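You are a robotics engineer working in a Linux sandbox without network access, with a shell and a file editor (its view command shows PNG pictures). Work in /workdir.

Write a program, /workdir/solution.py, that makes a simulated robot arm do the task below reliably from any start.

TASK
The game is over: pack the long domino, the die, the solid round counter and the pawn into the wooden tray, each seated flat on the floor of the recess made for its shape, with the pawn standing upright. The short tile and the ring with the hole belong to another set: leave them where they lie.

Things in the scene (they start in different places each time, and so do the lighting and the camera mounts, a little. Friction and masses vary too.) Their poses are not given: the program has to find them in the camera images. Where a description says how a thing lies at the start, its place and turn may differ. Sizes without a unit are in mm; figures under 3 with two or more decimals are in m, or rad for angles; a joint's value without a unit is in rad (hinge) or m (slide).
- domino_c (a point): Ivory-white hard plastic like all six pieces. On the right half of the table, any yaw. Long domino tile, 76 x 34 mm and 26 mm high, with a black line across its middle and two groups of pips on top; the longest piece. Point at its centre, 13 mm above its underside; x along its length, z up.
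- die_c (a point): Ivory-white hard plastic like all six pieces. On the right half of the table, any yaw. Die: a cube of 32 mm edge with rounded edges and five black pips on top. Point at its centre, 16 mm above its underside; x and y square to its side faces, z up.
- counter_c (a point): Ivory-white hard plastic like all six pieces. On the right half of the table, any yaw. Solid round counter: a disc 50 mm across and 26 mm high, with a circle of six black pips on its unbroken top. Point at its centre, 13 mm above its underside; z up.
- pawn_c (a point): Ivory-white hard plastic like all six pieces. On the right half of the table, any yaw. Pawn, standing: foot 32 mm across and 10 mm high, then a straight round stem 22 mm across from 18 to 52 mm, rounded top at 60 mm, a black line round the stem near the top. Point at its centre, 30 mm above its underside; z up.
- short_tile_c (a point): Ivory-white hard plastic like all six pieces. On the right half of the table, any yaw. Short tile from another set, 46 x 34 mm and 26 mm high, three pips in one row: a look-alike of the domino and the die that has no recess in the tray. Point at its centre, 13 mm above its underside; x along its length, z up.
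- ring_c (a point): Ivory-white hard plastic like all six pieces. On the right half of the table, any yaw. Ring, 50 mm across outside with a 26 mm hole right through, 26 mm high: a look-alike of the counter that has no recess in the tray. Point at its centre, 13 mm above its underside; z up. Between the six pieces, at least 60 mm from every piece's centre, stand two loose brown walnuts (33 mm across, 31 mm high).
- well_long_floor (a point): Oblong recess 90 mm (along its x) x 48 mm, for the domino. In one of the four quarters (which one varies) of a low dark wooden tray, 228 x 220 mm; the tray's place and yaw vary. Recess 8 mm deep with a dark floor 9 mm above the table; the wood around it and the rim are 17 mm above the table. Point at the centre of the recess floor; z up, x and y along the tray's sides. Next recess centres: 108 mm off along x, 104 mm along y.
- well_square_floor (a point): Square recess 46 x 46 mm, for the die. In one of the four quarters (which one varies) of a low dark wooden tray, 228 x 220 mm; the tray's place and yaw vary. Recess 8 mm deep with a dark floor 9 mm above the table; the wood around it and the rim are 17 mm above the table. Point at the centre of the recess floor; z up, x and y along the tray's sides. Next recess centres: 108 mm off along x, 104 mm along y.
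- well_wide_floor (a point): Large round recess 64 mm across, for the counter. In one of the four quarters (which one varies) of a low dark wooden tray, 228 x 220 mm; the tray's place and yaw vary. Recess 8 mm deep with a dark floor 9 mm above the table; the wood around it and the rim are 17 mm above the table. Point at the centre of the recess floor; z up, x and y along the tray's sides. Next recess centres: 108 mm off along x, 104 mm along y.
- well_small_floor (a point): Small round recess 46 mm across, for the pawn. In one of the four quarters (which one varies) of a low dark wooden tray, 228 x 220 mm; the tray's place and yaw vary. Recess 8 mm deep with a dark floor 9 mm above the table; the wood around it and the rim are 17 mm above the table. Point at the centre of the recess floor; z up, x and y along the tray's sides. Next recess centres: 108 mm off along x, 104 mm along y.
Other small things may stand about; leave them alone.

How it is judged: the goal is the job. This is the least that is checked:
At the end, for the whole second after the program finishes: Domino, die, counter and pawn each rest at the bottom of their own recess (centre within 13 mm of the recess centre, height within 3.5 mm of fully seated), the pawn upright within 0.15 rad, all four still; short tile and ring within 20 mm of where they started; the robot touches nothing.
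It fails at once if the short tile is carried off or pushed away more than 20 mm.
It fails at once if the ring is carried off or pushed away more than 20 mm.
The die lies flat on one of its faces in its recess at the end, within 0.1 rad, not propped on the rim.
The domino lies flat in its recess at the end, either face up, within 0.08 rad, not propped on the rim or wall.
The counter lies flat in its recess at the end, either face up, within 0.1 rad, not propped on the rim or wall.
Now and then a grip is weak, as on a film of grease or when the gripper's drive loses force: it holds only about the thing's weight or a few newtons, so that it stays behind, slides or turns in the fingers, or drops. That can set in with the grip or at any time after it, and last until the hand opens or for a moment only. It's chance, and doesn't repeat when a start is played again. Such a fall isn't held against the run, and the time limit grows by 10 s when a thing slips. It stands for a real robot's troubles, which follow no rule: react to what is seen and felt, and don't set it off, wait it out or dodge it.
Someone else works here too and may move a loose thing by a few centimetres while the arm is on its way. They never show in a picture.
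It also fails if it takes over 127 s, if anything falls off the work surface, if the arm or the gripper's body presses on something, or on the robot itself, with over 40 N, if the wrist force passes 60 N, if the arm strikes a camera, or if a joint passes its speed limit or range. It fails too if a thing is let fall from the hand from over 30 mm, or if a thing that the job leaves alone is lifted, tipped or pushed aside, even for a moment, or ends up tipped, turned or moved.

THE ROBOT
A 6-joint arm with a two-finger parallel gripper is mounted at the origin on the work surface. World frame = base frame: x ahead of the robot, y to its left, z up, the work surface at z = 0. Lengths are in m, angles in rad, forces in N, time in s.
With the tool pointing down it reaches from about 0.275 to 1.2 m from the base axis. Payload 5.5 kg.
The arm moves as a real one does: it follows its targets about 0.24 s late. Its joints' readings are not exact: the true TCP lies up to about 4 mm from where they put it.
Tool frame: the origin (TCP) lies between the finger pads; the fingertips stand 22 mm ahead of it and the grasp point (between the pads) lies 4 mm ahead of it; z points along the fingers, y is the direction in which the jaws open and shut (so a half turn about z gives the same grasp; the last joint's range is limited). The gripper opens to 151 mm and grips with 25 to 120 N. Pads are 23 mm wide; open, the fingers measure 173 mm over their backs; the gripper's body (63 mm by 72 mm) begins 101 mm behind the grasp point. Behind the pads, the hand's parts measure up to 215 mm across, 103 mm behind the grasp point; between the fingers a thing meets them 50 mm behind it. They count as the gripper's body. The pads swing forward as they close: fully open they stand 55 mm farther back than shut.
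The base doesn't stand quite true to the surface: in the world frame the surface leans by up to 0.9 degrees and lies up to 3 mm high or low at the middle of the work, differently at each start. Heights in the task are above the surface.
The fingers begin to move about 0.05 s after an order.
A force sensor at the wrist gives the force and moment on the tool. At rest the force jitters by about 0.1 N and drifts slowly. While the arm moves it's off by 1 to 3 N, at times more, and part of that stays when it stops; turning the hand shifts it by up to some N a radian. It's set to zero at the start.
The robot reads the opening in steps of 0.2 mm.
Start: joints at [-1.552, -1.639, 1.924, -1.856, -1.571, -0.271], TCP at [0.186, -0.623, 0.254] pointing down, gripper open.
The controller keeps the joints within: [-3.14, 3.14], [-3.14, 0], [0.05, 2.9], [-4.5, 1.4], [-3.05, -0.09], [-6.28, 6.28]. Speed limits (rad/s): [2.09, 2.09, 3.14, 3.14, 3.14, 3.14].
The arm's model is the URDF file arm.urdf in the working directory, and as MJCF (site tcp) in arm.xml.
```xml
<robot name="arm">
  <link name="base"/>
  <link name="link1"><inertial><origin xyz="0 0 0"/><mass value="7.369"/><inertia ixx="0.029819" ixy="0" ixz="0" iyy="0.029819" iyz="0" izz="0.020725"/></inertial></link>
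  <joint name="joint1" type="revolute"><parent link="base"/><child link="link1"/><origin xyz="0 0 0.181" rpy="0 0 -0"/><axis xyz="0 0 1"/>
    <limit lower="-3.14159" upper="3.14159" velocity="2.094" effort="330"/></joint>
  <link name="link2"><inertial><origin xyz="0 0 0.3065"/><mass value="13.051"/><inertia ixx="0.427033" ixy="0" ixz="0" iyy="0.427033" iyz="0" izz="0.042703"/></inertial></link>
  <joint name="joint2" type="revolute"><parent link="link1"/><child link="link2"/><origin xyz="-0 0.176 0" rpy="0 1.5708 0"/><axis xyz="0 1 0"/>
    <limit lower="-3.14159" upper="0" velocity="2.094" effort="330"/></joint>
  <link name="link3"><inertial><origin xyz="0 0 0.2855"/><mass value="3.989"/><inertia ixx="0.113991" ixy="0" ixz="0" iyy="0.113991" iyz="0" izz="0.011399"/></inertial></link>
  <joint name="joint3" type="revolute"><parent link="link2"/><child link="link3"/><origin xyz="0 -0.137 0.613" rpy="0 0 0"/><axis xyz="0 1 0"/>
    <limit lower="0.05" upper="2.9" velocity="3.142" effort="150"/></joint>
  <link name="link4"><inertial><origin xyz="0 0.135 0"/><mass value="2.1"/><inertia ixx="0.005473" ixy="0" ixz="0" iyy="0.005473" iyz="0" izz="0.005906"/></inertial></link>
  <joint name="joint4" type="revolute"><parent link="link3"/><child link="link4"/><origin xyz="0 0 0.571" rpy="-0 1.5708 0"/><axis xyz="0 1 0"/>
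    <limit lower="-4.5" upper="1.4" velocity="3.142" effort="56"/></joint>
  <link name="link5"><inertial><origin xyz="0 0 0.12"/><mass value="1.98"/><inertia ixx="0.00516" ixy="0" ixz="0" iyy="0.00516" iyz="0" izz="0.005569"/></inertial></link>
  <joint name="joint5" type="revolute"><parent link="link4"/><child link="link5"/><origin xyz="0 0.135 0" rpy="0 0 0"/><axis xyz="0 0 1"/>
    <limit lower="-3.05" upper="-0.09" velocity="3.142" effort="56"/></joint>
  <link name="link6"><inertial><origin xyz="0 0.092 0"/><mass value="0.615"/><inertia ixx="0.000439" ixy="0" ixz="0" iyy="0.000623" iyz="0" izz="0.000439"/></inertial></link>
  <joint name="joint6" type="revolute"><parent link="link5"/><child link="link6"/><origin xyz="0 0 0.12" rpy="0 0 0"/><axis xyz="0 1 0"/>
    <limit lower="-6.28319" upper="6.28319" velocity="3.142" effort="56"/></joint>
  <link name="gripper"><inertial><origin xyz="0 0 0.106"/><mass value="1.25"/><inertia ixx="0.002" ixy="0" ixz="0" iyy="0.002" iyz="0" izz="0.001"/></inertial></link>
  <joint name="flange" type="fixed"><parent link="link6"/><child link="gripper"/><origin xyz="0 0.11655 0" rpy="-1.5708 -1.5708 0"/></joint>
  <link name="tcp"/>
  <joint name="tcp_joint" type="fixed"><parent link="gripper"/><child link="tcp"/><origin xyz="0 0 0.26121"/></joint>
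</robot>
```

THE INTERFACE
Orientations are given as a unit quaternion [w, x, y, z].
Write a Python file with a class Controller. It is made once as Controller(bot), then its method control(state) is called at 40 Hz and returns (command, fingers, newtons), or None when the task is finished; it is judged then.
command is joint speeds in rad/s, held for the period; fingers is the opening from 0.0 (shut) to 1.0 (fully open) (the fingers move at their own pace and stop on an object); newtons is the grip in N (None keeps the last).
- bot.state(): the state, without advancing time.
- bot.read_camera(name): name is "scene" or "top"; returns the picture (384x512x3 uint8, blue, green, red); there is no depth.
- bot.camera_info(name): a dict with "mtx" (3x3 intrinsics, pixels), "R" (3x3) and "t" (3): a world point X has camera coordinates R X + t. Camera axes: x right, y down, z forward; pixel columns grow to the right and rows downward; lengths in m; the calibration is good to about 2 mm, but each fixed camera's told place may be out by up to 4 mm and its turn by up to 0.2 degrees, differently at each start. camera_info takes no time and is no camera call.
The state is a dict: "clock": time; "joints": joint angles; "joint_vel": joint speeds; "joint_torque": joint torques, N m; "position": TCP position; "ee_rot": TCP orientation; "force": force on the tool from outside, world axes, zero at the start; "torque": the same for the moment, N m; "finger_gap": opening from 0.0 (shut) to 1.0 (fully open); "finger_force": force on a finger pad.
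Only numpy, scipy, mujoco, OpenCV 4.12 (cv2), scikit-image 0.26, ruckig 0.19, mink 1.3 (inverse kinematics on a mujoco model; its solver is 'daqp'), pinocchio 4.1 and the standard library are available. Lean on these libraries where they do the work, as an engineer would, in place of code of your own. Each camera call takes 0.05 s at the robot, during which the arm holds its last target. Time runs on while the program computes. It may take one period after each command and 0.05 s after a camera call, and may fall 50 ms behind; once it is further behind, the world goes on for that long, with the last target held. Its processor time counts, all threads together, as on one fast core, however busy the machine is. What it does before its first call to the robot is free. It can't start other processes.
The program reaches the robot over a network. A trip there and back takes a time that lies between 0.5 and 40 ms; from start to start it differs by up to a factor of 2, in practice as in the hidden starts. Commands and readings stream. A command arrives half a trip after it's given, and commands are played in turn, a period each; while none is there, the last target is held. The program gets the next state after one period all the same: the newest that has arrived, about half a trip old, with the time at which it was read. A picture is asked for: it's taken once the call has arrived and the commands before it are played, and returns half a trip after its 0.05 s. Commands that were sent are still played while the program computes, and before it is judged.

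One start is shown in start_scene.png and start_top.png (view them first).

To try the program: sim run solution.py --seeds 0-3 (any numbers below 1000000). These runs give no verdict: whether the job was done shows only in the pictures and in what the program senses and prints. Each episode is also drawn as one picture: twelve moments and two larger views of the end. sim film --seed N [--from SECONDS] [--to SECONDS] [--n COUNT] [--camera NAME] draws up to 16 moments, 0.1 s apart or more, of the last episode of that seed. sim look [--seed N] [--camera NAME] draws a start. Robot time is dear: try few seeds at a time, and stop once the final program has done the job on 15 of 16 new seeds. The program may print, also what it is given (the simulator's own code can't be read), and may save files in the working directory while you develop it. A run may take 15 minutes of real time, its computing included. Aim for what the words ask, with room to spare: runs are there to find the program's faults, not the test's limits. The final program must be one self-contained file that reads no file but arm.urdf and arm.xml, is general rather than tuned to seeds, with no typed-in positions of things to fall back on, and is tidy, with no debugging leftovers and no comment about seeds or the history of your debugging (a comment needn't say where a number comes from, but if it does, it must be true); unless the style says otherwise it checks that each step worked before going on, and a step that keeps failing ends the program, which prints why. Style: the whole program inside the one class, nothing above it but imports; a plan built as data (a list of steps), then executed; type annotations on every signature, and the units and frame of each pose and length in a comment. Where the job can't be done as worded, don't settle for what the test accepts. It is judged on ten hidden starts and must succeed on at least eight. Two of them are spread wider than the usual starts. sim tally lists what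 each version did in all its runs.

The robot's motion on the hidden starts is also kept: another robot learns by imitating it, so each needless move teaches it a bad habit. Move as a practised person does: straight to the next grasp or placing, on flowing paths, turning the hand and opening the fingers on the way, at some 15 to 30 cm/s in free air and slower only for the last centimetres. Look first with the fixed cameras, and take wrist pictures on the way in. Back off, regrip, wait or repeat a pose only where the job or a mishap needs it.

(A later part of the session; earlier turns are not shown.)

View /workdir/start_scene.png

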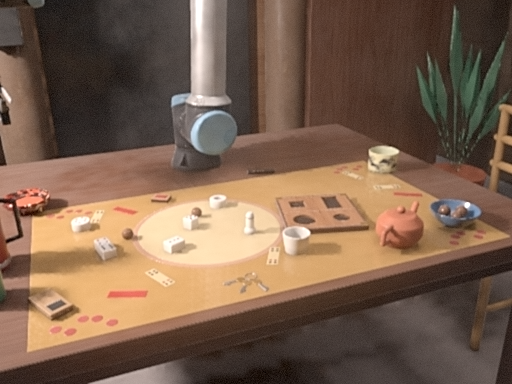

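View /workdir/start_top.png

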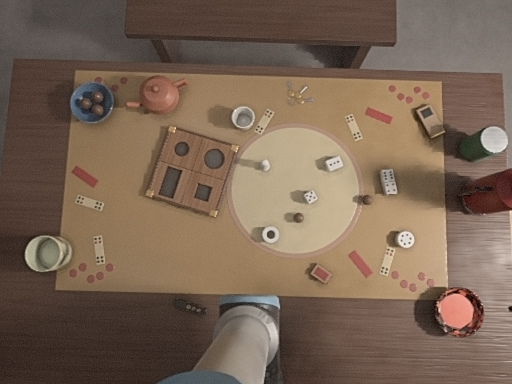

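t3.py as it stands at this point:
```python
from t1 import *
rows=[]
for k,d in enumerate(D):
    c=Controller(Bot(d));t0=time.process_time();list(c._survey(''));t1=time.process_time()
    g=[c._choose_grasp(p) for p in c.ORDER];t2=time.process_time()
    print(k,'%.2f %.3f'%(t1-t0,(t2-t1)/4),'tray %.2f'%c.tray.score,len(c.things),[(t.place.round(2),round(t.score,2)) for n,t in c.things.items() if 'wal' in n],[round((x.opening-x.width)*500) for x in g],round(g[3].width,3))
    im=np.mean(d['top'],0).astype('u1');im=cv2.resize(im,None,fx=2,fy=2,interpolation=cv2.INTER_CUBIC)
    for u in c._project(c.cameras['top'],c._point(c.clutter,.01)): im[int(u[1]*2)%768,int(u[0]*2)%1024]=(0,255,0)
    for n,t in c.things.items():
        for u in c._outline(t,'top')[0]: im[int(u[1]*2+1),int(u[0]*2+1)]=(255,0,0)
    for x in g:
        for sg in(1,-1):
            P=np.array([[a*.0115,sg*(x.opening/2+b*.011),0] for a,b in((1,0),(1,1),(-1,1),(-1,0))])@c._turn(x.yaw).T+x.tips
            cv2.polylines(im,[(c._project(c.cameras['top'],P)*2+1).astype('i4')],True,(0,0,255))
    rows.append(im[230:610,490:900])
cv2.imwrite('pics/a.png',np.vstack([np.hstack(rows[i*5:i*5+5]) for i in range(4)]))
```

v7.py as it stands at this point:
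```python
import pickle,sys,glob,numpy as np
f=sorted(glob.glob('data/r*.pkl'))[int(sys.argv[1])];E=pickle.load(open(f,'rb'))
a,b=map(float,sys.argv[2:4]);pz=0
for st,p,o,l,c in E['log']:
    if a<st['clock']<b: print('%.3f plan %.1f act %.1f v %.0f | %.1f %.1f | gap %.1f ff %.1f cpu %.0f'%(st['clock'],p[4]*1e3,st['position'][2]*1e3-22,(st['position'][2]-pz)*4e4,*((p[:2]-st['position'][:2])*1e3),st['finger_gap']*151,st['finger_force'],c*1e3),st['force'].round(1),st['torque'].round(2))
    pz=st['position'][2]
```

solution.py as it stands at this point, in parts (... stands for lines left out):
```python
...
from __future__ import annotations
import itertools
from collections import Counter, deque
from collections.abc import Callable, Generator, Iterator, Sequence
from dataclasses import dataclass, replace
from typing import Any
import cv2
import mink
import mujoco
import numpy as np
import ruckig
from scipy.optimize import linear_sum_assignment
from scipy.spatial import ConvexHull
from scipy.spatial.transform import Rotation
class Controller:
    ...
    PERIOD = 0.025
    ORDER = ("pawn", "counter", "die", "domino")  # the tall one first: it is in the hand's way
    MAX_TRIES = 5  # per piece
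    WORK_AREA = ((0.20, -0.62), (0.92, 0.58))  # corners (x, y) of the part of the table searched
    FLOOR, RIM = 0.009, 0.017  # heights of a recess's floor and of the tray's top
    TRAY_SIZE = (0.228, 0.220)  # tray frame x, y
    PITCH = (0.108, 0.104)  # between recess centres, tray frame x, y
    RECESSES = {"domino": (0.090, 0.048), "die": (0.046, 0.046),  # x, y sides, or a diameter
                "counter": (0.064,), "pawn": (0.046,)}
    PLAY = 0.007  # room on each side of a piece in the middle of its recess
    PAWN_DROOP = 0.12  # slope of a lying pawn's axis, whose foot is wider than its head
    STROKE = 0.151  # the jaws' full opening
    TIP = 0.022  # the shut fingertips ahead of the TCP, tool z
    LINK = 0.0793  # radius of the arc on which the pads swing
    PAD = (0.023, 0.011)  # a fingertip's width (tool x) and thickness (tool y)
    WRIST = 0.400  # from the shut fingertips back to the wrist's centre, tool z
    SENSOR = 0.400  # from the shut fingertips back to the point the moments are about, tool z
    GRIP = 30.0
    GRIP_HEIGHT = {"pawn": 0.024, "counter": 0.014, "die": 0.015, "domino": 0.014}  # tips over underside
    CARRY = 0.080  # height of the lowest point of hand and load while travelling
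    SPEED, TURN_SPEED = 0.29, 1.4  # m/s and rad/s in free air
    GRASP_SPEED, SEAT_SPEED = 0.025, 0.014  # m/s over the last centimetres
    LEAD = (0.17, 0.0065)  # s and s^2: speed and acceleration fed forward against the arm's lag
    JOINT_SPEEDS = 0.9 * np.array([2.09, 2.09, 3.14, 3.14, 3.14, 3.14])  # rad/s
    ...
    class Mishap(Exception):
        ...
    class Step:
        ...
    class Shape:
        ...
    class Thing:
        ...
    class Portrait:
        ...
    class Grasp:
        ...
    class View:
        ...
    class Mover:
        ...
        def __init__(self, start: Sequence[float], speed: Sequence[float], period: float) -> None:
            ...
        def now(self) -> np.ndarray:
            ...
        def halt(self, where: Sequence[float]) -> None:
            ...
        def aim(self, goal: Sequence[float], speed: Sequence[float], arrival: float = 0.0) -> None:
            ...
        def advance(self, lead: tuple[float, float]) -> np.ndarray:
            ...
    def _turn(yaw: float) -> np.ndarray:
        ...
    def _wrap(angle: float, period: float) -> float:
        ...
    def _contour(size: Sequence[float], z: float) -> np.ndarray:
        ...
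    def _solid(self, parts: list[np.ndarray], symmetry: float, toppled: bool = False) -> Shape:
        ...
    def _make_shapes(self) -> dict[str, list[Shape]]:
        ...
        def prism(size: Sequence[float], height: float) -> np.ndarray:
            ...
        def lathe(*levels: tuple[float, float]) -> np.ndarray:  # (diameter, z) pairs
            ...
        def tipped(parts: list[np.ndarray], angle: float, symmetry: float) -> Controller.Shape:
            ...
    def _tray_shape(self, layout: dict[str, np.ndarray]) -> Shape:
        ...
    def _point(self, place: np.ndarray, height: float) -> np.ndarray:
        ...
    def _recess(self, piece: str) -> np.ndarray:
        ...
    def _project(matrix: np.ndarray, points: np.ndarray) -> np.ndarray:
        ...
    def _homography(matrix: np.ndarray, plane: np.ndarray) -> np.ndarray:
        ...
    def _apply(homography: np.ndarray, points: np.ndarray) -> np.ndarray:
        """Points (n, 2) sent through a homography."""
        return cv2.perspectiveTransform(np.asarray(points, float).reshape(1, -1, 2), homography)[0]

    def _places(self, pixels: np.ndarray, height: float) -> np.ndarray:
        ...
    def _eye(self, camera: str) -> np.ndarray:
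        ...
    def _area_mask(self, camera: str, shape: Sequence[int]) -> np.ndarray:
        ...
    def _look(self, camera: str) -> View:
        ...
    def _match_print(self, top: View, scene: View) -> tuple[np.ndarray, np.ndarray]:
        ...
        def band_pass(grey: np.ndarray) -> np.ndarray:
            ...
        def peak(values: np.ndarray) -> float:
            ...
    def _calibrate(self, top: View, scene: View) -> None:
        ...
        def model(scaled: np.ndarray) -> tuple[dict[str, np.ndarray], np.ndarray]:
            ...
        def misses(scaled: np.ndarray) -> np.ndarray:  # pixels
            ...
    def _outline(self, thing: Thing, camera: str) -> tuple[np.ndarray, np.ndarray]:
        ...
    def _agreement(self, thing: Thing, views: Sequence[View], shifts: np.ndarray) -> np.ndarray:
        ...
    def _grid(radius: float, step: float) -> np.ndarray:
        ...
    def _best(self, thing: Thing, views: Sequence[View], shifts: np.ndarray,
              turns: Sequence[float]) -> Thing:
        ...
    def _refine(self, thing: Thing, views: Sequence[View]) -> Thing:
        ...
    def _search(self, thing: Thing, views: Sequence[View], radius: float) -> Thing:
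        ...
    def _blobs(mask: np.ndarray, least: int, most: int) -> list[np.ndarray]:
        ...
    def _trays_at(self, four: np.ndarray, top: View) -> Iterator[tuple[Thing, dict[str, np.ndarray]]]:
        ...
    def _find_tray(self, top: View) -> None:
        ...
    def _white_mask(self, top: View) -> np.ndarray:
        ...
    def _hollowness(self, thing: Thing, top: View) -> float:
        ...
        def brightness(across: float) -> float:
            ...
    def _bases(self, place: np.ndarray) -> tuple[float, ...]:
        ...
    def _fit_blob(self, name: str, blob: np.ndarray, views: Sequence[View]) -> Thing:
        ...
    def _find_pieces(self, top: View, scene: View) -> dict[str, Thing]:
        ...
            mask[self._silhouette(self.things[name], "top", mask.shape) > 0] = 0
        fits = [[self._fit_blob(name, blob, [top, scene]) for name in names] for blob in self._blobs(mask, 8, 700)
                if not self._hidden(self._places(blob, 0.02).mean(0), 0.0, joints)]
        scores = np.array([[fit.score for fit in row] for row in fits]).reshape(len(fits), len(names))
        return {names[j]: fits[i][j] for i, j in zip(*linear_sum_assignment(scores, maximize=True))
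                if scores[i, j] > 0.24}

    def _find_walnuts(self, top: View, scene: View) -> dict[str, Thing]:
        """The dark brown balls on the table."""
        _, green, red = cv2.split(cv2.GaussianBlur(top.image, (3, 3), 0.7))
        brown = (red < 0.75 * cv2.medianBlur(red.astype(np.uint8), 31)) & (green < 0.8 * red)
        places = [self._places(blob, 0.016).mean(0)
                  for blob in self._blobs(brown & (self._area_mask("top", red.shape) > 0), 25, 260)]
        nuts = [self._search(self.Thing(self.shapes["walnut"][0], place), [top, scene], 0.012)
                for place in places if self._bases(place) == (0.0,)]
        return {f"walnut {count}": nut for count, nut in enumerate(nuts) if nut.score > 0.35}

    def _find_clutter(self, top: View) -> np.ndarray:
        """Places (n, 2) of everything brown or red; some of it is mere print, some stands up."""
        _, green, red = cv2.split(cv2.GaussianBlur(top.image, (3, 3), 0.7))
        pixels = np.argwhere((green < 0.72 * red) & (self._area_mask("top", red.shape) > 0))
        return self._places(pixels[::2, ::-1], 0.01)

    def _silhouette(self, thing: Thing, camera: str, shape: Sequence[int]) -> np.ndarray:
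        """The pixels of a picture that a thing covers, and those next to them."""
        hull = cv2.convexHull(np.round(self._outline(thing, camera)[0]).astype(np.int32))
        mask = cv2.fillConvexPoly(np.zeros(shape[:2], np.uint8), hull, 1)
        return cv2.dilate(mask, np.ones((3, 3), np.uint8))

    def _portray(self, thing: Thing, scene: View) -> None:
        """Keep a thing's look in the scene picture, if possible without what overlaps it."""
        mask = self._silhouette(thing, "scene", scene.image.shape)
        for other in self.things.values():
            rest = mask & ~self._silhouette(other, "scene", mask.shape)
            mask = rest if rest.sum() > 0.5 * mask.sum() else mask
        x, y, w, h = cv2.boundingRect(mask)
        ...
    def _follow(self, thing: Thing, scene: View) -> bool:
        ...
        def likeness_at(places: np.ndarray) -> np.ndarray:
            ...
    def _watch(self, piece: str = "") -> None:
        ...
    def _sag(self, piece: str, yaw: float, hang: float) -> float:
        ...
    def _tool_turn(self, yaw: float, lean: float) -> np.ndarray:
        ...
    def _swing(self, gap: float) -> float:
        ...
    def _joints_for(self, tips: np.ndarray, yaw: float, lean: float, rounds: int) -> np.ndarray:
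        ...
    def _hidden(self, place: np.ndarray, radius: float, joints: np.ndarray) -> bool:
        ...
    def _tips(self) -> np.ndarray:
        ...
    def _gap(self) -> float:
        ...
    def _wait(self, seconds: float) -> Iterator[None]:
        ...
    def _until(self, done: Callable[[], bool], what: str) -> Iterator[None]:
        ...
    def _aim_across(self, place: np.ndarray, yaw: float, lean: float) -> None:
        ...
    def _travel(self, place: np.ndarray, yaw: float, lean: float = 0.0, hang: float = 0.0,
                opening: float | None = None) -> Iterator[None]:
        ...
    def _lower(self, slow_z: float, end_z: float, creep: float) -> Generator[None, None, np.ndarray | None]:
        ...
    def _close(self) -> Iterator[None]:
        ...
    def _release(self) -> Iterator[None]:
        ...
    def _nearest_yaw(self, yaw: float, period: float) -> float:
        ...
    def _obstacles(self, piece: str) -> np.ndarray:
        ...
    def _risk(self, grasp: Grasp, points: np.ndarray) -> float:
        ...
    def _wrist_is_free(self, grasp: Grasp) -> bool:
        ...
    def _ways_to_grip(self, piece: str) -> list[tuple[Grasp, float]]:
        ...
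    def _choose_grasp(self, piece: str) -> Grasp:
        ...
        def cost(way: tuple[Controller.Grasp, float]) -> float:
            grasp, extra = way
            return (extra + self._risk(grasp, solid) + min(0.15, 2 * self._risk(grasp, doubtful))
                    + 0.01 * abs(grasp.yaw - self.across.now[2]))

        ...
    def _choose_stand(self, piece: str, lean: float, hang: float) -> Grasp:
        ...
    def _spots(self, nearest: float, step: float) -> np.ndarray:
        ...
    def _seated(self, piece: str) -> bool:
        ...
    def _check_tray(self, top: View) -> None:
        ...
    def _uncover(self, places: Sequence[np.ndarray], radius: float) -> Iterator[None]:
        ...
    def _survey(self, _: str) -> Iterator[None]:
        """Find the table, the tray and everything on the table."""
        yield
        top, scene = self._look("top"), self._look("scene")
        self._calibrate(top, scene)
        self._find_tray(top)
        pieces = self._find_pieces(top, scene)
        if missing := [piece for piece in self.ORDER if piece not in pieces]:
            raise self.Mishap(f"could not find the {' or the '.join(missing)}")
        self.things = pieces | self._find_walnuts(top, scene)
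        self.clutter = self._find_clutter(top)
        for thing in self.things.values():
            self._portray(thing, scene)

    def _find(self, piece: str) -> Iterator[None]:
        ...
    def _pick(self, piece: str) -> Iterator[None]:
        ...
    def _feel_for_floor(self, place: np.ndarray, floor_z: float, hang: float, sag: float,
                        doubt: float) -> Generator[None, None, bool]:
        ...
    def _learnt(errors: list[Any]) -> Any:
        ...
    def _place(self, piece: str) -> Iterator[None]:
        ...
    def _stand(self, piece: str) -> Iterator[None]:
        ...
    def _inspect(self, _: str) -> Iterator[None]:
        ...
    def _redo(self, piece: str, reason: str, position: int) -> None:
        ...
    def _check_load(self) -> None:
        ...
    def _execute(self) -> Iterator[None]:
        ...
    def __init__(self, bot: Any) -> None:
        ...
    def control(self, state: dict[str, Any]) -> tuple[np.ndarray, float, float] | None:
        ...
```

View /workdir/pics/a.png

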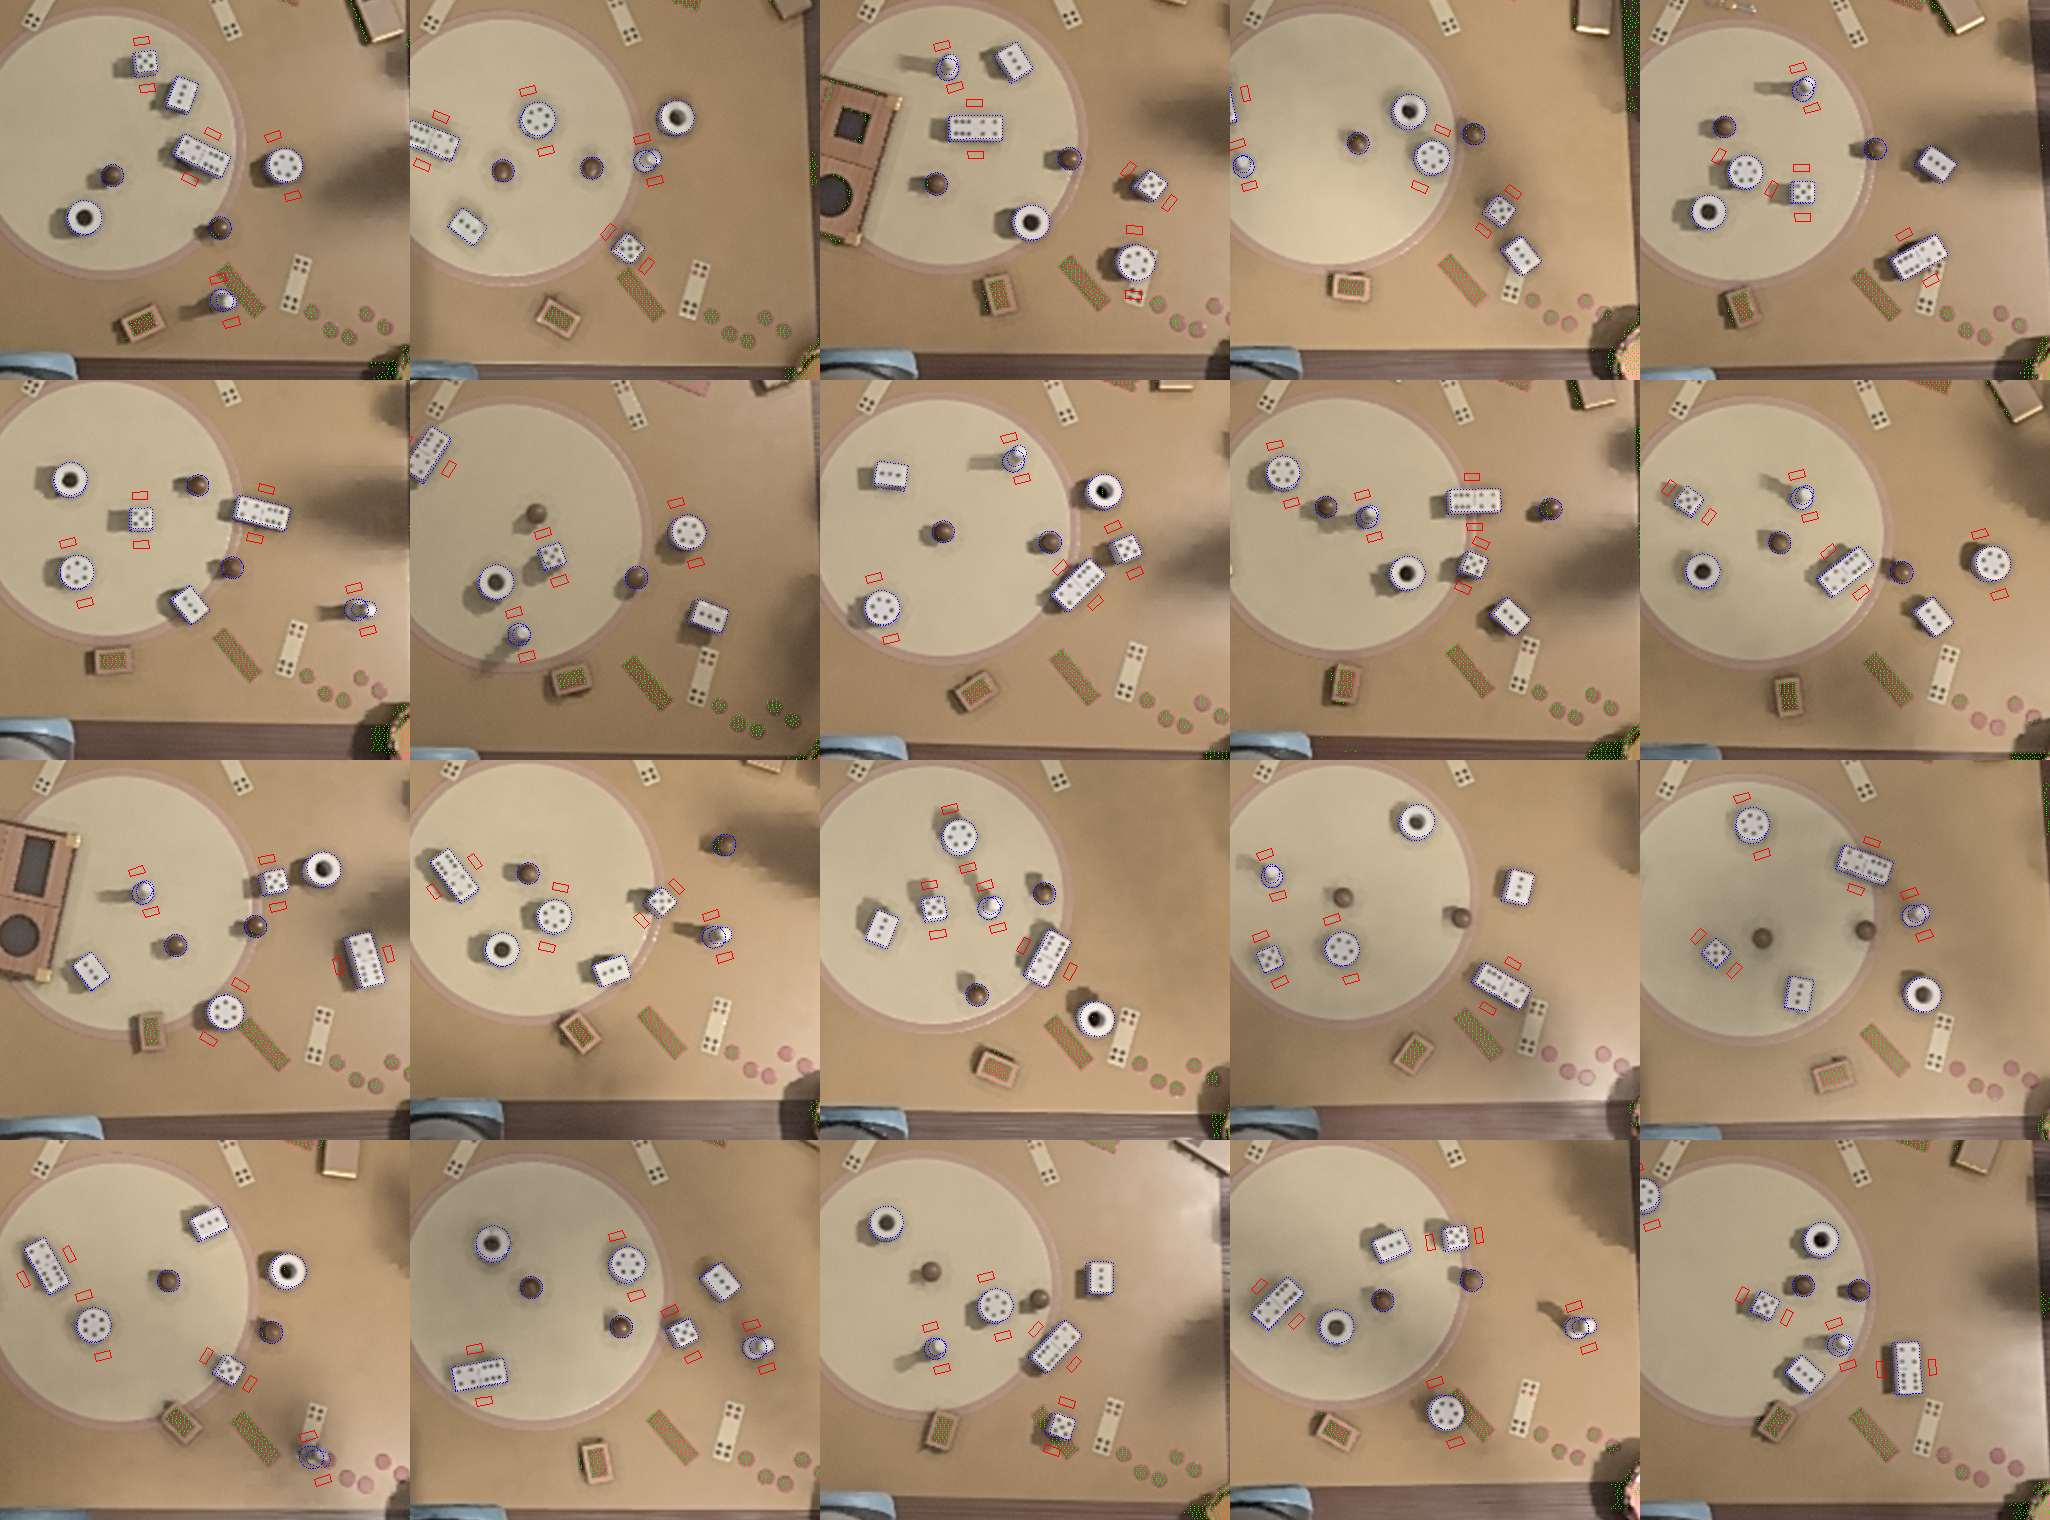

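```bash
cd /workdir; cat > ed.py <<'E'
s=open('solution.py').read()
def between(a,b,new):
    global s
    i=s.index(a);j=s.index(b,i);s=s[:i]+new+s[j:]
def rep(a,b):
    global s
    assert s.count(a)==1,(a,s.count(a));s=s.replace(a,b)
def save(): open('solution.py','w').write(s)
E
python - <<'E'
from ed import *
between("    def _find_walnuts(","    def _silhouette(",'''    def _find_walnuts(self, top: View, scene: View) -> dict[str, Thing]:
        """The dark balls on the table, among and around the pieces."""
        green = top.image[..., 1]
        shade = cv2.GaussianBlur(green, (0, 0), 2.5) / (cv2.medianBlur(green.astype(np.uint8), 31) + 1.0)
        pits = (shade < 0.8) & (shade == cv2.erode(shade, np.ones((9, 9), np.uint8)))
        pits &= self._area_mask("top", shade.shape) > 0
        nuts: list[Controller.Thing] = []
        for place in self._places(np.argwhere(pits)[:, ::-1], 0.016):
            apart = min(np.linalg.norm(place - thing.place) for thing in (*self.things.values(), *nuts))
            if 0.025 < apart < 0.2 and self._bases(place) == (0.0,):
                nut = self._search(self.Thing(self.shapes["walnut"][0], place), [top, scene], 0.015)
                if nut.score > 0.33 and all(np.linalg.norm(nut.place - other.place) > 0.03
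                                            for other in (*self.things.values(), *nuts)):
                    nuts.append(nut)
        return {f"walnut {count}": nut for count, nut in enumerate(nuts)}

    def _find_clutter(self, top: View) -> np.ndarray:
        """Places (n, 2) on and around everything red; some of it is mere print, some stands up."""
        _, green, red = cv2.split(cv2.GaussianBlur(top.image, (3, 3), 0.7))
        ruddy = np.uint8(green < 0.74 * red) & self._area_mask("top", red.shape)
        ruddy = cv2.dilate(cv2.morphologyEx(ruddy, cv2.MORPH_OPEN, np.ones((3, 3), np.uint8)), np.ones((5, 5), np.uint8))
        return self._places(2 * np.argwhere(ruddy[::2, ::2])[:, ::-1], 0.01)

''')
rep("        self.things = pieces | self._find_walnuts(top, scene)\n","        self.things = pieces\n        self.things.update(self._find_walnuts(top, scene))\n")
rep("extra + self._risk(grasp, solid) + min(0.15, 2 * self._risk(grasp, doubtful))","extra + 3 * self._risk(grasp, solid) + min(0.15, self._risk(grasp, doubtful))")
rep('''        return cv2.perspectiveTransform(np.asarray(points, float).reshape(1, -1, 2), homography)[0]''','''        rays = np.reshape(points, (-1, 2)) @ homography[:, :2].T + homography[:, 2]
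        return rays[:, :2] / rays[:, 2:]''')
save()
E
OMP_NUM_THREADS=1 python t3.py | sed 's/array//g'
cat > inj_rim.py <<'E'

class Controller(Controller):
    def _feel_for_floor(s,place,*a):
        s.k=getattr(s,'k',int(s.tray.place[0]*1e4))+1;ang=s.k*2.0
        off=.0105*np.array([np.cos(ang),np.sin(ang)]);print('  OFFSET',(off*1e3).round(1));place=place+off
        s._aim_across(place,*s.across.input.target_position[2:])
        r=yield from super()._feel_for_floor(place,*a);print('  net',((s.across.now[:2]-place+off)*1e3).round(1));return r
E
python mk.py inj_rim.py; sim run dev.py --seeds 5-6
```

```text
0 0.38 0.005 tray 0.83 8 [(([ 0.5 , -0.13]), 0.72), (([ 0.43, -0.29]), 0.59)] [16, 16, 16, 16] 0.034
1 0.31 0.006 tray 0.81 8 [(([ 0.53, -0.25]), 0.78), (([ 0.52, -0.11]), 0.78)] [16, 16, 16, 16] 0.034
2 0.41 0.005 tray 0.86 10 [(([ 0.56, -0.11]), 0.35), (([ 0.52, -0.3 ]), 0.65), (([ 0.48, -0.11]), 0.75), (([ 0.32, -0.2 ]), 0.38)] [16, 16, 16, 13] 0.034
3 0.34 0.005 tray 0.82 8 [(([ 0.56, -0.34]), 0.65), (([ 0.55, -0.17]), 0.72)] [16, 16, 16, 16] 0.034
4 0.38 0.006 tray 0.84 8 [(([ 0.59, -0.1 ]), 0.68), (([ 0.56, -0.33]), 0.59)] [16, 16, 16, 16] 0.034
5 0.38 0.004 tray 0.83 8 [(([ 0.59, -0.26]), 0.72), (([ 0.47, -0.31]), 0.55)] [16, 16, 16, 16] 0.034
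6 0.40 0.005 tray 0.83 8 [(([ 0.58, -0.16]), 0.64), (([ 0.49, -0.31]), 0.66)] [16, 16, 16, 16] 0.034
7 0.38 0.005 tray 0.83 9 [(([ 0.55, -0.12]), 0.76), (([ 0.53, -0.28]), 0.64), (([ 0.32, -0.18]), 0.33)] [16, 16, 16, 13] 0.034
8 0.40 0.006 tray 0.83 9 [(([ 0.58, -0.1 ]), 0.7), (([ 0.58, -0.44]), 0.57), (([ 0.31, -0.13]), 0.39)] [16, 16, 16, 16] 0.034
9 0.39 0.005 tray 0.82 9 [(([ 0.54, -0.16]), 0.61), (([ 0.5 , -0.34]), 0.59), (([ 0.31, -0.17]), 0.41)] [16, 16, 16, 16] 0.034
10 0.39 0.006 tray 0.82 8 [(([ 0.51, -0.31]), 0.65), (([ 0.49, -0.19]), 0.73)] [16, 16, 16, 16] 0.034
11 0.37 0.006 tray 0.84 9 [(([ 0.62, -0.42]), 0.55), (([ 0.58, -0.12]), 0.7), (([ 0.33, -0.2 ]), 0.33)] [16, 16, 16, 16] 0.034
12 0.39 0.006 tray 0.83 8 [(([ 0.56, -0.28]), 0.68), (([ 0.41, -0.18]), 0.65)] [16, 16, 16, 16] 0.034
13 0.37 0.006 tray 0.82 9 [(([ 0.55, -0.12]), 0.71), (([ 0.51, -0.3 ]), 0.69), (([ 0.32, -0.22]), 0.4)] [16, 16, 16, 10] 0.034
14 0.34 0.005 tray 0.81 8 [(([ 0.52, -0.3 ]), 0.71), (([ 0.51, -0.14]), 0.75)] [16, 16, 16, 16] 0.034
15 0.44 0.005 tray 0.84 8 [(([ 0.57, -0.19]), 0.74), (([ 0.49, -0.34]), 0.62)] [16, 16, 16, 16] 0.034
16 0.40 0.006 tray 0.83 9 [(([ 0.55, -0.12]), 0.78), (([ 0.5 , -0.25]), 0.67), (([ 0.31, -0.21]), 0.35)] [16, 16, 16, 16] 0.034
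17 0.40 0.007 tray 0.80 9 [(([ 0.57, -0.13]), 0.77), (([ 0.54, -0.29]), 0.61), (([ 0.33, -0.14]), 0.33)] [16, 16, 16, 16] 0.034
18 0.38 0.004 tray 0.83 8 [(([ 0.54, -0.32]), 0.6), (([ 0.51, -0.19]), 0.75)] [16, 16, 16, 16] 0.034
19 0.37 0.006 tray 0.83 8 [(([ 0.56, -0.22]), 0.7), (([ 0.56, -0.3 ]), 0.74)] [16, 16, 16, 16] 0.034
20 0.36 0.006 tray 0.83 8 [(([ 0.52, -0.16]), 0.68), (([ 0.51, -0.28]), 0.69)] [16, 16, 16, 16] 0.034
21 0.36 0.006 tray 0.82 8 [(([ 0.57, -0.1 ]), 0.74), (([ 0.54, -0.27]), 0.72)] [16, 16, 16, 16] 0.034
22 0.47 0.006 tray 0.84 9 [(([ 0.54, -0.16]), 0.72), (([ 0.46, -0.31]), 0.4), (([ 0.36, -0.17]), 0.35)] [16, 16, 16, 13] 0.034
23 0.40 0.005 tray 0.84 8 [(([ 0.57, -0.27]), 0.75), (([ 0.52, -0.2 ]), 0.74)] [16, 16, 16, 13] 0.034
seed 5: ran (56.42 s, 1.08 s of it while the program computed)
  peaks (forces smoothed over 0.04 s; joint_speed as a share of its limit): {'wrist_N': 21.59, 'joint_speed': 0.35}
  printed:
      0.0 grasp pawn [0.513 0.007 0.023] yaw -1.28 lean 0.00 0.022 0.054
      6.4 sag -0
      OFFSET [-1.2 10.4]
      7.6 touch pawn 7.5 [-1.92 -2.26 10.64 -0.91  0.9   0.03] [0.5017 0.2867]
      9.0 touch pawn 0.3 [-7.43 -2.26 24.29 -0.96  2.9  -0.02] [0.5079 0.2834]
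      net [5.  7.1]
      9.1 grasp counter [ 0.524 -0.276  0.006] yaw -0.23 lean 0.00 0.05 0.082
      12.9 seat pawn [2.3 2. ] yaw 0.0 score 0.82 base 0.009 True
      16.2 sag 4
      OFFSET [-9.  -5.4]
      17.9 touch counter 0.1 [-5.16 -3.83 20.19 -1.12  2.02  0.01] [0.5116 0.3774]
      net [-9.  -5.4]
      18.1 grasp die [ 0.444 -0.374  0.009] yaw 0.87 lean 0.00 0.031 0.063
      22.6 seat counter [-5.7 -5.7] yaw 0.0 score 0.81 base 0.009 True
      26.3 sag -2
      OFFSET [ 8.7 -5.9]
      27.5 touch die 7.8 [-5.86 -3.01 21.32 -1.19  2.26 -0.03] [0.4212 0.3934]
      28.9 touch die -0.4 [-5.45 -3.8  25.74 -1.38  2.42  0.02] [0.4146 0.391 ]
      net [ 2.1 -8.3]
      29.1 grasp domino [0.616 0.042 0.012] yaw 0.19 lean 0.00 0.034 0.066
      32.4 seat die [ 1.7 -7.3] yaw 0.0 score 0.66 base 0.009 True
    33.0 s: the domino slipped out of the jaws
      34.4 grasp domino [0.615 0.041 0.012] yaw 0.18 lean 0.00 0.034 0.066
      39.0 sag 6
      OFFSET [ 1.8 10.3]
      40.2 touch domino 7.4 [-5.37 -2.3  23.77 -0.65  2.62  0.03] [0.3986 0.3065]
      41.1 touch domino 7.3 [-5.98 -2.12 24.62 -0.54  2.55 -0.02] [0.4043 0.3024]
      42.0 touch domino 6.6 [-4.48 -0.46 13.27 -0.2   1.31 -0.04] [0.406  0.2956]
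      43.0 touch domino 7.3 [-6.25 -3.04 26.51 -0.76  2.88  0.01] [0.3986 0.3065]
      net [ 1.8 10.3]
    43.1 s: the domino did not go down to the floor of its recess
      44.6 grasp domino [0.399 0.296 0.033] yaw -0.17 lean 0.00 0.034 0.06
      47.7 sag 12
      OFFSET [-10.2  -2.7]
      52.2 touch domino 23.0 [ 0.9  -1.23  5.99 -0.59 -0.24  0.05] [0.3867 0.2935]
      53.5 touch domino 15.9 [-6.6  -1.42 22.   -0.81  2.6  -0.05] [0.3926 0.2972]
      net [-4.2  1. ]
      55.0 seat domino [-3.   2.3] yaw -1.1 score 0.76 base 0.009 True
    All four pieces are seated in the tray.
    r1799220970.627.pkl
seed 6: ran (40.58 s, 0.51 s of it while the program computed)
  peaks (forces smoothed over 0.04 s; joint_speed as a share of its limit): {'wrist_N': 17.21, 'joint_speed': 0.46}
  printed:
      0.0 grasp pawn [ 0.406 -0.136  0.025] yaw -1.11 lean 0.00 0.022 0.054
      6.7 sag -4
      OFFSET [-10.5  -0.7]
      7.9 touch pawn 7.8 [-3.62 -1.53 17.8  -0.72  1.7  -0.  ] [0.517  0.3571]
      8.8 touch pawn 7.2 [ 0.61 -0.32  4.65 -0.09 -0.04 -0.01] [0.5235 0.3598]
      10.2 touch pawn -0.4 [-3.59 -1.98 21.04 -0.74  1.73  0.  ] [0.5303 0.3582]
      net [2.8 0.4]
      10.3 grasp counter [ 0.559 -0.382  0.01 ] yaw -1.11 lean 0.00 0.05 0.082
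      14.8 seat pawn [ 0.  -2.3] yaw 0.0 score 0.77 base 0.009 True
      17.9 sag -0
      OFFSET [ 5.  -9.3]
      19.2 touch counter 6.7 [-1.29  1.31  9.28  0.18  0.64 -0.04] [0.5253 0.2468]
      20.7 touch counter -0.8 [-5.67 -1.73 22.04 -0.49  2.41  0.02] [0.5272 0.2535]
      net [ 6.9 -2.5]
      20.8 grasp die [ 0.519 -0.182  0.014] yaw 0.34 lean 0.00 0.031 0.063
      24.3 seat counter [ 4.7 -2.4] yaw 0.0 score 0.82 base 0.009 True
      26.9 sag 2
      OFFSET [6.4 8.4]
      27.9 touch die 10.4 [-6.12 -0.74 20.33 -0.4   1.79 -0.04] [0.42   0.2739]
      29.3 touch die 2.6 [-3.86 -1.12 17.85 -0.35  1.42 -0.02] [0.4131 0.2748]
      net [-0.6  9.2]
      29.4 grasp domino [0.669 0.003 0.012] yaw -0.53 lean 0.00 0.034 0.066
      32.5 seat die [2.  5.3] yaw 2.2 score 0.73 base 0.009 True
      35.0 sag 2
      OFFSET [-10.2   2.3]
      36.3 touch domino 5.7 [ 0.03 -0.85  3.06 -0.29  0.12 -0.  ] [0.4118 0.3726]
      37.6 touch domino 2.3 [-0.44 -0.95  3.36 -0.31  0.09 -0.02] [0.4182 0.3697]
      net [-3.9 -0.6]
      39.2 seat domino [-4.3 -4.6] yaw 0.9 score 0.68 base 0.009 True
    All four pieces are seated in the tray.
    r1799220970.692.pkl
seed 5 drawn, picture: /workdir/pics/film_34_5.png
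seed 6 drawn, picture: /workdir/pics/film_34_6.png
2 run
```

```bash
cd /workdir; python v7.py -2 32.2 33.4; python - <<'E'
import pickle,glob,numpy as np
for f in sorted(glob.glob('data/r*.pkl'))[-2:]:
    L=pickle.load(open(f,'rb'))['log'];print([(round(l[0]['clock'],1),round(l[4]*1e3)) for l in L if l[4]>.02])
E
```

```text
32.225 plan 12.6 act 14.4 v -25 | -0.0 0.0 | gap 66.1 ff 0.0 cpu 0 [ 0.4 -0.   0.2] [ 0.02 -0.03  0.  ]
32.250 plan 12.4 act 13.8 v -24 | -0.0 0.0 | gap 66.1 ff 0.0 cpu 0 [ 0.5 -0.4 -0.2] [-0.02  0.    0.01]
32.275 plan 12.4 act 13.3 v -21 | 0.0 -0.0 | gap 66.1 ff 0.0 cpu 0 [ 0.4 -0.3 -0.7] [-0.03 -0.03  0.03]
32.300 plan 12.4 act 12.9 v -15 | 0.1 -0.0 | gap 66.1 ff 0.0 cpu 0 [ 0.2 -0.4 -0.4] [-0.01 -0.    0.02]
32.325 plan 12.4 act 12.7 v -9 | 0.1 -0.0 | gap 66.1 ff 0.0 cpu 0 [ 0.2 -0.5 -0.3] [-0.02  0.    0.02]
32.350 plan 12.4 act 12.6 v -4 | 0.1 -0.0 | gap 66.1 ff 0.0 cpu 11 [-0.1 -0.7 -0.3] [-0.02  0.01  0.03]
32.425 plan 12.4 act 12.5 v -3 | 0.0 -0.0 | gap 59.6 ff 0.0 cpu 0 [-0.1 -0.8 -0.3] [-0.02 -0.02  0.02]
32.450 plan 12.4 act 12.5 v -1 | 0.0 -0.0 | gap 55.8 ff 0.0 cpu 0 [-0.  -0.7 -0.1] [-0.04 -0.02  0.04]
32.475 plan 12.4 act 12.4 v -1 | 0.0 -0.0 | gap 51.7 ff 0.0 cpu 0 [-0.2 -0.8 -0.1] [-0.01 -0.02  0.02]
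32.500 plan 12.4 act 12.4 v -1 | 0.0 0.0 | gap 47.6 ff 0.0 cpu 1 [ 0.  -0.8 -0.2] [-0.02 -0.01  0.04]
32.525 plan 12.4 act 12.4 v -1 | 0.0 -0.0 | gap 43.6 ff 0.0 cpu 0 [-0.2 -0.8 -0. ] [-0.02 -0.01  0.04]
32.550 plan 12.4 act 12.4 v -0 | 0.0 0.0 | gap 39.7 ff 0.0 cpu 0 [-0.  -0.8 -0.1] [-0.02 -0.01  0.02]
32.575 plan 12.4 act 12.4 v -0 | -0.0 -0.0 | gap 35.7 ff 0.0 cpu 0 [ 0.1 -1.8  0.2] [-0.24 -0.04  0.05]
32.600 plan 13.1 act 12.5 v 3 | -0.1 0.0 | gap 32.5 ff 28.1 cpu 0 [-10.   -1.   18.7] [0.18 3.33 0.01]
32.625 plan 13.1 act 12.8 v 11 | -0.4 0.1 | gap 32.5 ff 31.5 cpu 0 [ 0.1 -1.   2.8] [ 0.02 -0.26  0.02]
32.650 plan 13.1 act 12.7 v -2 | -0.4 0.1 | gap 32.5 ff 31.6 cpu 1 [-0.2 -1.1  4.7] [-0.12 -0.04  0.02]
32.675 plan 13.1 act 12.7 v 0 | -0.4 0.1 | gap 32.5 ff 31.4 cpu 1 [ 0.2 -1.   3.3] [-0.07 -0.16  0.02]
32.700 plan 13.2 act 12.8 v 1 | -0.4 0.1 | gap 32.5 ff 31.2 cpu 0 [ 0.6 -1.   1.4] [-0.07 -0.28  0.03]
32.725 plan 13.5 act 12.8 v 0 | -0.3 0.1 | gap 32.5 ff 31.1 cpu 0 [ 0.6 -1.   0.6] [-0.07 -0.19  0.03]
32.750 plan 14.0 act 12.8 v 2 | -0.2 0.1 | gap 32.5 ff 30.9 cpu 0 [ 0.1 -0.9 -1. ] [-0.03 -0.05  0.02]
32.775 plan 14.9 act 12.9 v 4 | -0.1 0.0 | gap 32.5 ff 30.9 cpu 0 [ 0.3 -0.5 -0.7] [ 0.09 -0.1   0.04]
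32.800 plan 16.3 act 13.2 v 12 | 0.0 -0.0 | gap 32.5 ff 30.8 cpu 0 [ 0.5 -0.8 -2.3] [-0.01 -0.01  0.03]
32.825 plan 18.2 act 13.8 v 22 | 0.1 -0.0 | gap 32.8 ff 25.5 cpu 0 [ 0.2 -0.9 -2.5] [-0.   -0.01  0.03]
32.850 plan 20.6 act 14.7 v 36 | 0.2 -0.0 | gap 33.5 ff 10.4 cpu 0 [ 0.3 -0.5 -3.2] [-0.01 -0.02  0.02]
32.875 plan 23.6 act 16.0 v 53 | 0.3 -0.1 | gap 33.7 ff 3.8 cpu 0 [-0.1 -0.8 -2.5] [-0.04  0.02  0.03]
32.900 plan 27.2 act 17.8 v 73 | 0.4 -0.1 | gap 33.7 ff 3.4 cpu 0 [ 0.2 -2.  -2.5] [-0.17 -0.02  0.  ]
32.925 plan 31.3 act 20.2 v 94 | 0.4 -0.1 | gap 34.0 ff 2.4 cpu 1 [ 0.1 -0.2 -3.1] [ 0.01 -0.    0.03]
32.950 plan 35.8 act 23.1 v 115 | 0.4 -0.0 | gap 34.0 ff 1.9 cpu 0 [ 0.  -0.5 -2.2] [-0.07  0.    0.03]
32.975 plan 40.6 act 26.5 v 136 | 0.3 -0.0 | gap 34.0 ff 0.7 cpu 0 [ 0.3 -0.2 -0.7] [0.11 0.02 0.01]
33.000 plan 45.7 act 30.3 v 155 | 0.2 -0.0 | gap 30.9 ff 0.0 cpu 1 [ 0.1 -0.  -1.2] [0.01 0.   0.01]
33.025 plan 51.0 act 34.6 v 172 | 0.1 0.0 | gap 24.6 ff 0.0 cpu 7 [-0.9 -0.2 -1.3] [-0.01  0.01  0.03]
33.050 plan 56.4 act 39.3 v 185 | -0.0 0.0 | gap 18.2 ff 0.0 cpu 7 [-0.1 -0.4 -1.7] [-0.    0.04  0.01]
33.075 plan 62.0 act 44.2 v 195 | -0.2 0.1 | gap 11.7 ff 0.0 cpu 3 [-0.3 -1.3 -1.6] [-0.01 -0.06  0.01]
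33.100 plan 67.7 act 49.3 v 204 | -0.3 0.1 | gap 5.0 ff 0.0 cpu 0 [ 1.1 -1.5 -1.6] [ 0.01 -0.03 -0.02]
33.125 plan 73.3 act 54.5 v 212 | -0.4 0.1 | gap 1.0 ff 0.0 cpu 0 [ 0.1 -1.2 -1.5] [-0.03 -0.02  0.02]
33.150 plan 78.8 act 60.0 v 217 | -0.5 0.1 | gap 0.2 ff 0.0 cpu 0 [ 0.5 -0.8 -0.7] [-0.02 -0.03  0.01]
33.175 plan 84.1 act 65.5 v 221 | -0.7 0.3 | gap 0.0 ff 0.0 cpu 0 [ 0.4 -0.4 -0.3] [-0.02 -0.01  0.02]
33.200 plan 89.1 act 71.0 v 220 | -1.1 0.5 | gap 0.0 ff 0.0 cpu 0 [ 0.2 -1.3 -0.6] [-0.04 -0.03  0.03]
33.225 plan 93.8 act 76.4 v 217 | -1.7 1.0 | gap 0.0 ff 0.0 cpu 0 [0.1 0.1 0.8] [-0.02 -0.06  0.01]
33.250 plan 97.9 act 81.7 v 210 | -2.5 1.7 | gap 0.0 ff 0.0 cpu 0 [0.7 0.2 2. ] [-0.09 -0.11  0.02]
33.275 plan 101.5 act 86.7 v 200 | -3.5 2.7 | gap 0.0 ff 0.0 cpu 1 [ 1.5 -0.5  1.9] [-0.14 -0.13 -0.  ]
33.300 plan 104.5 act 91.4 v 186 | -4.7 3.9 | gap 0.0 ff 0.0 cpu 0 [ 1.6 -1.7  1.6] [-0.17 -0.19  0.01]
33.325 plan 107.0 act 95.6 v 169 | -6.1 5.3 | gap 0.0 ff 0.0 cpu 0 [ 1.5 -1.8  1.6] [-0.23 -0.22  0.03]
33.350 plan 108.9 act 99.3 v 149 | -7.6 6.8 | gap 0.0 ff 0.0 cpu 0 [ 0.2 -2.4  1.6] [-0.25 -0.25  0.02]
33.375 plan 110.3 act 102.5 v 128 | -9.2 8.3 | gap 0.0 ff 0.0 cpu 0 [ 0.1 -3.1  2.8] [-0.27 -0.22  0.04]
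[(0.0, 380), (3.1, 22), (11.5, 23), (18.0, 20), (21.2, 22), (34.4, 292), (44.6, 321)]
[(0.0, 434)]
```

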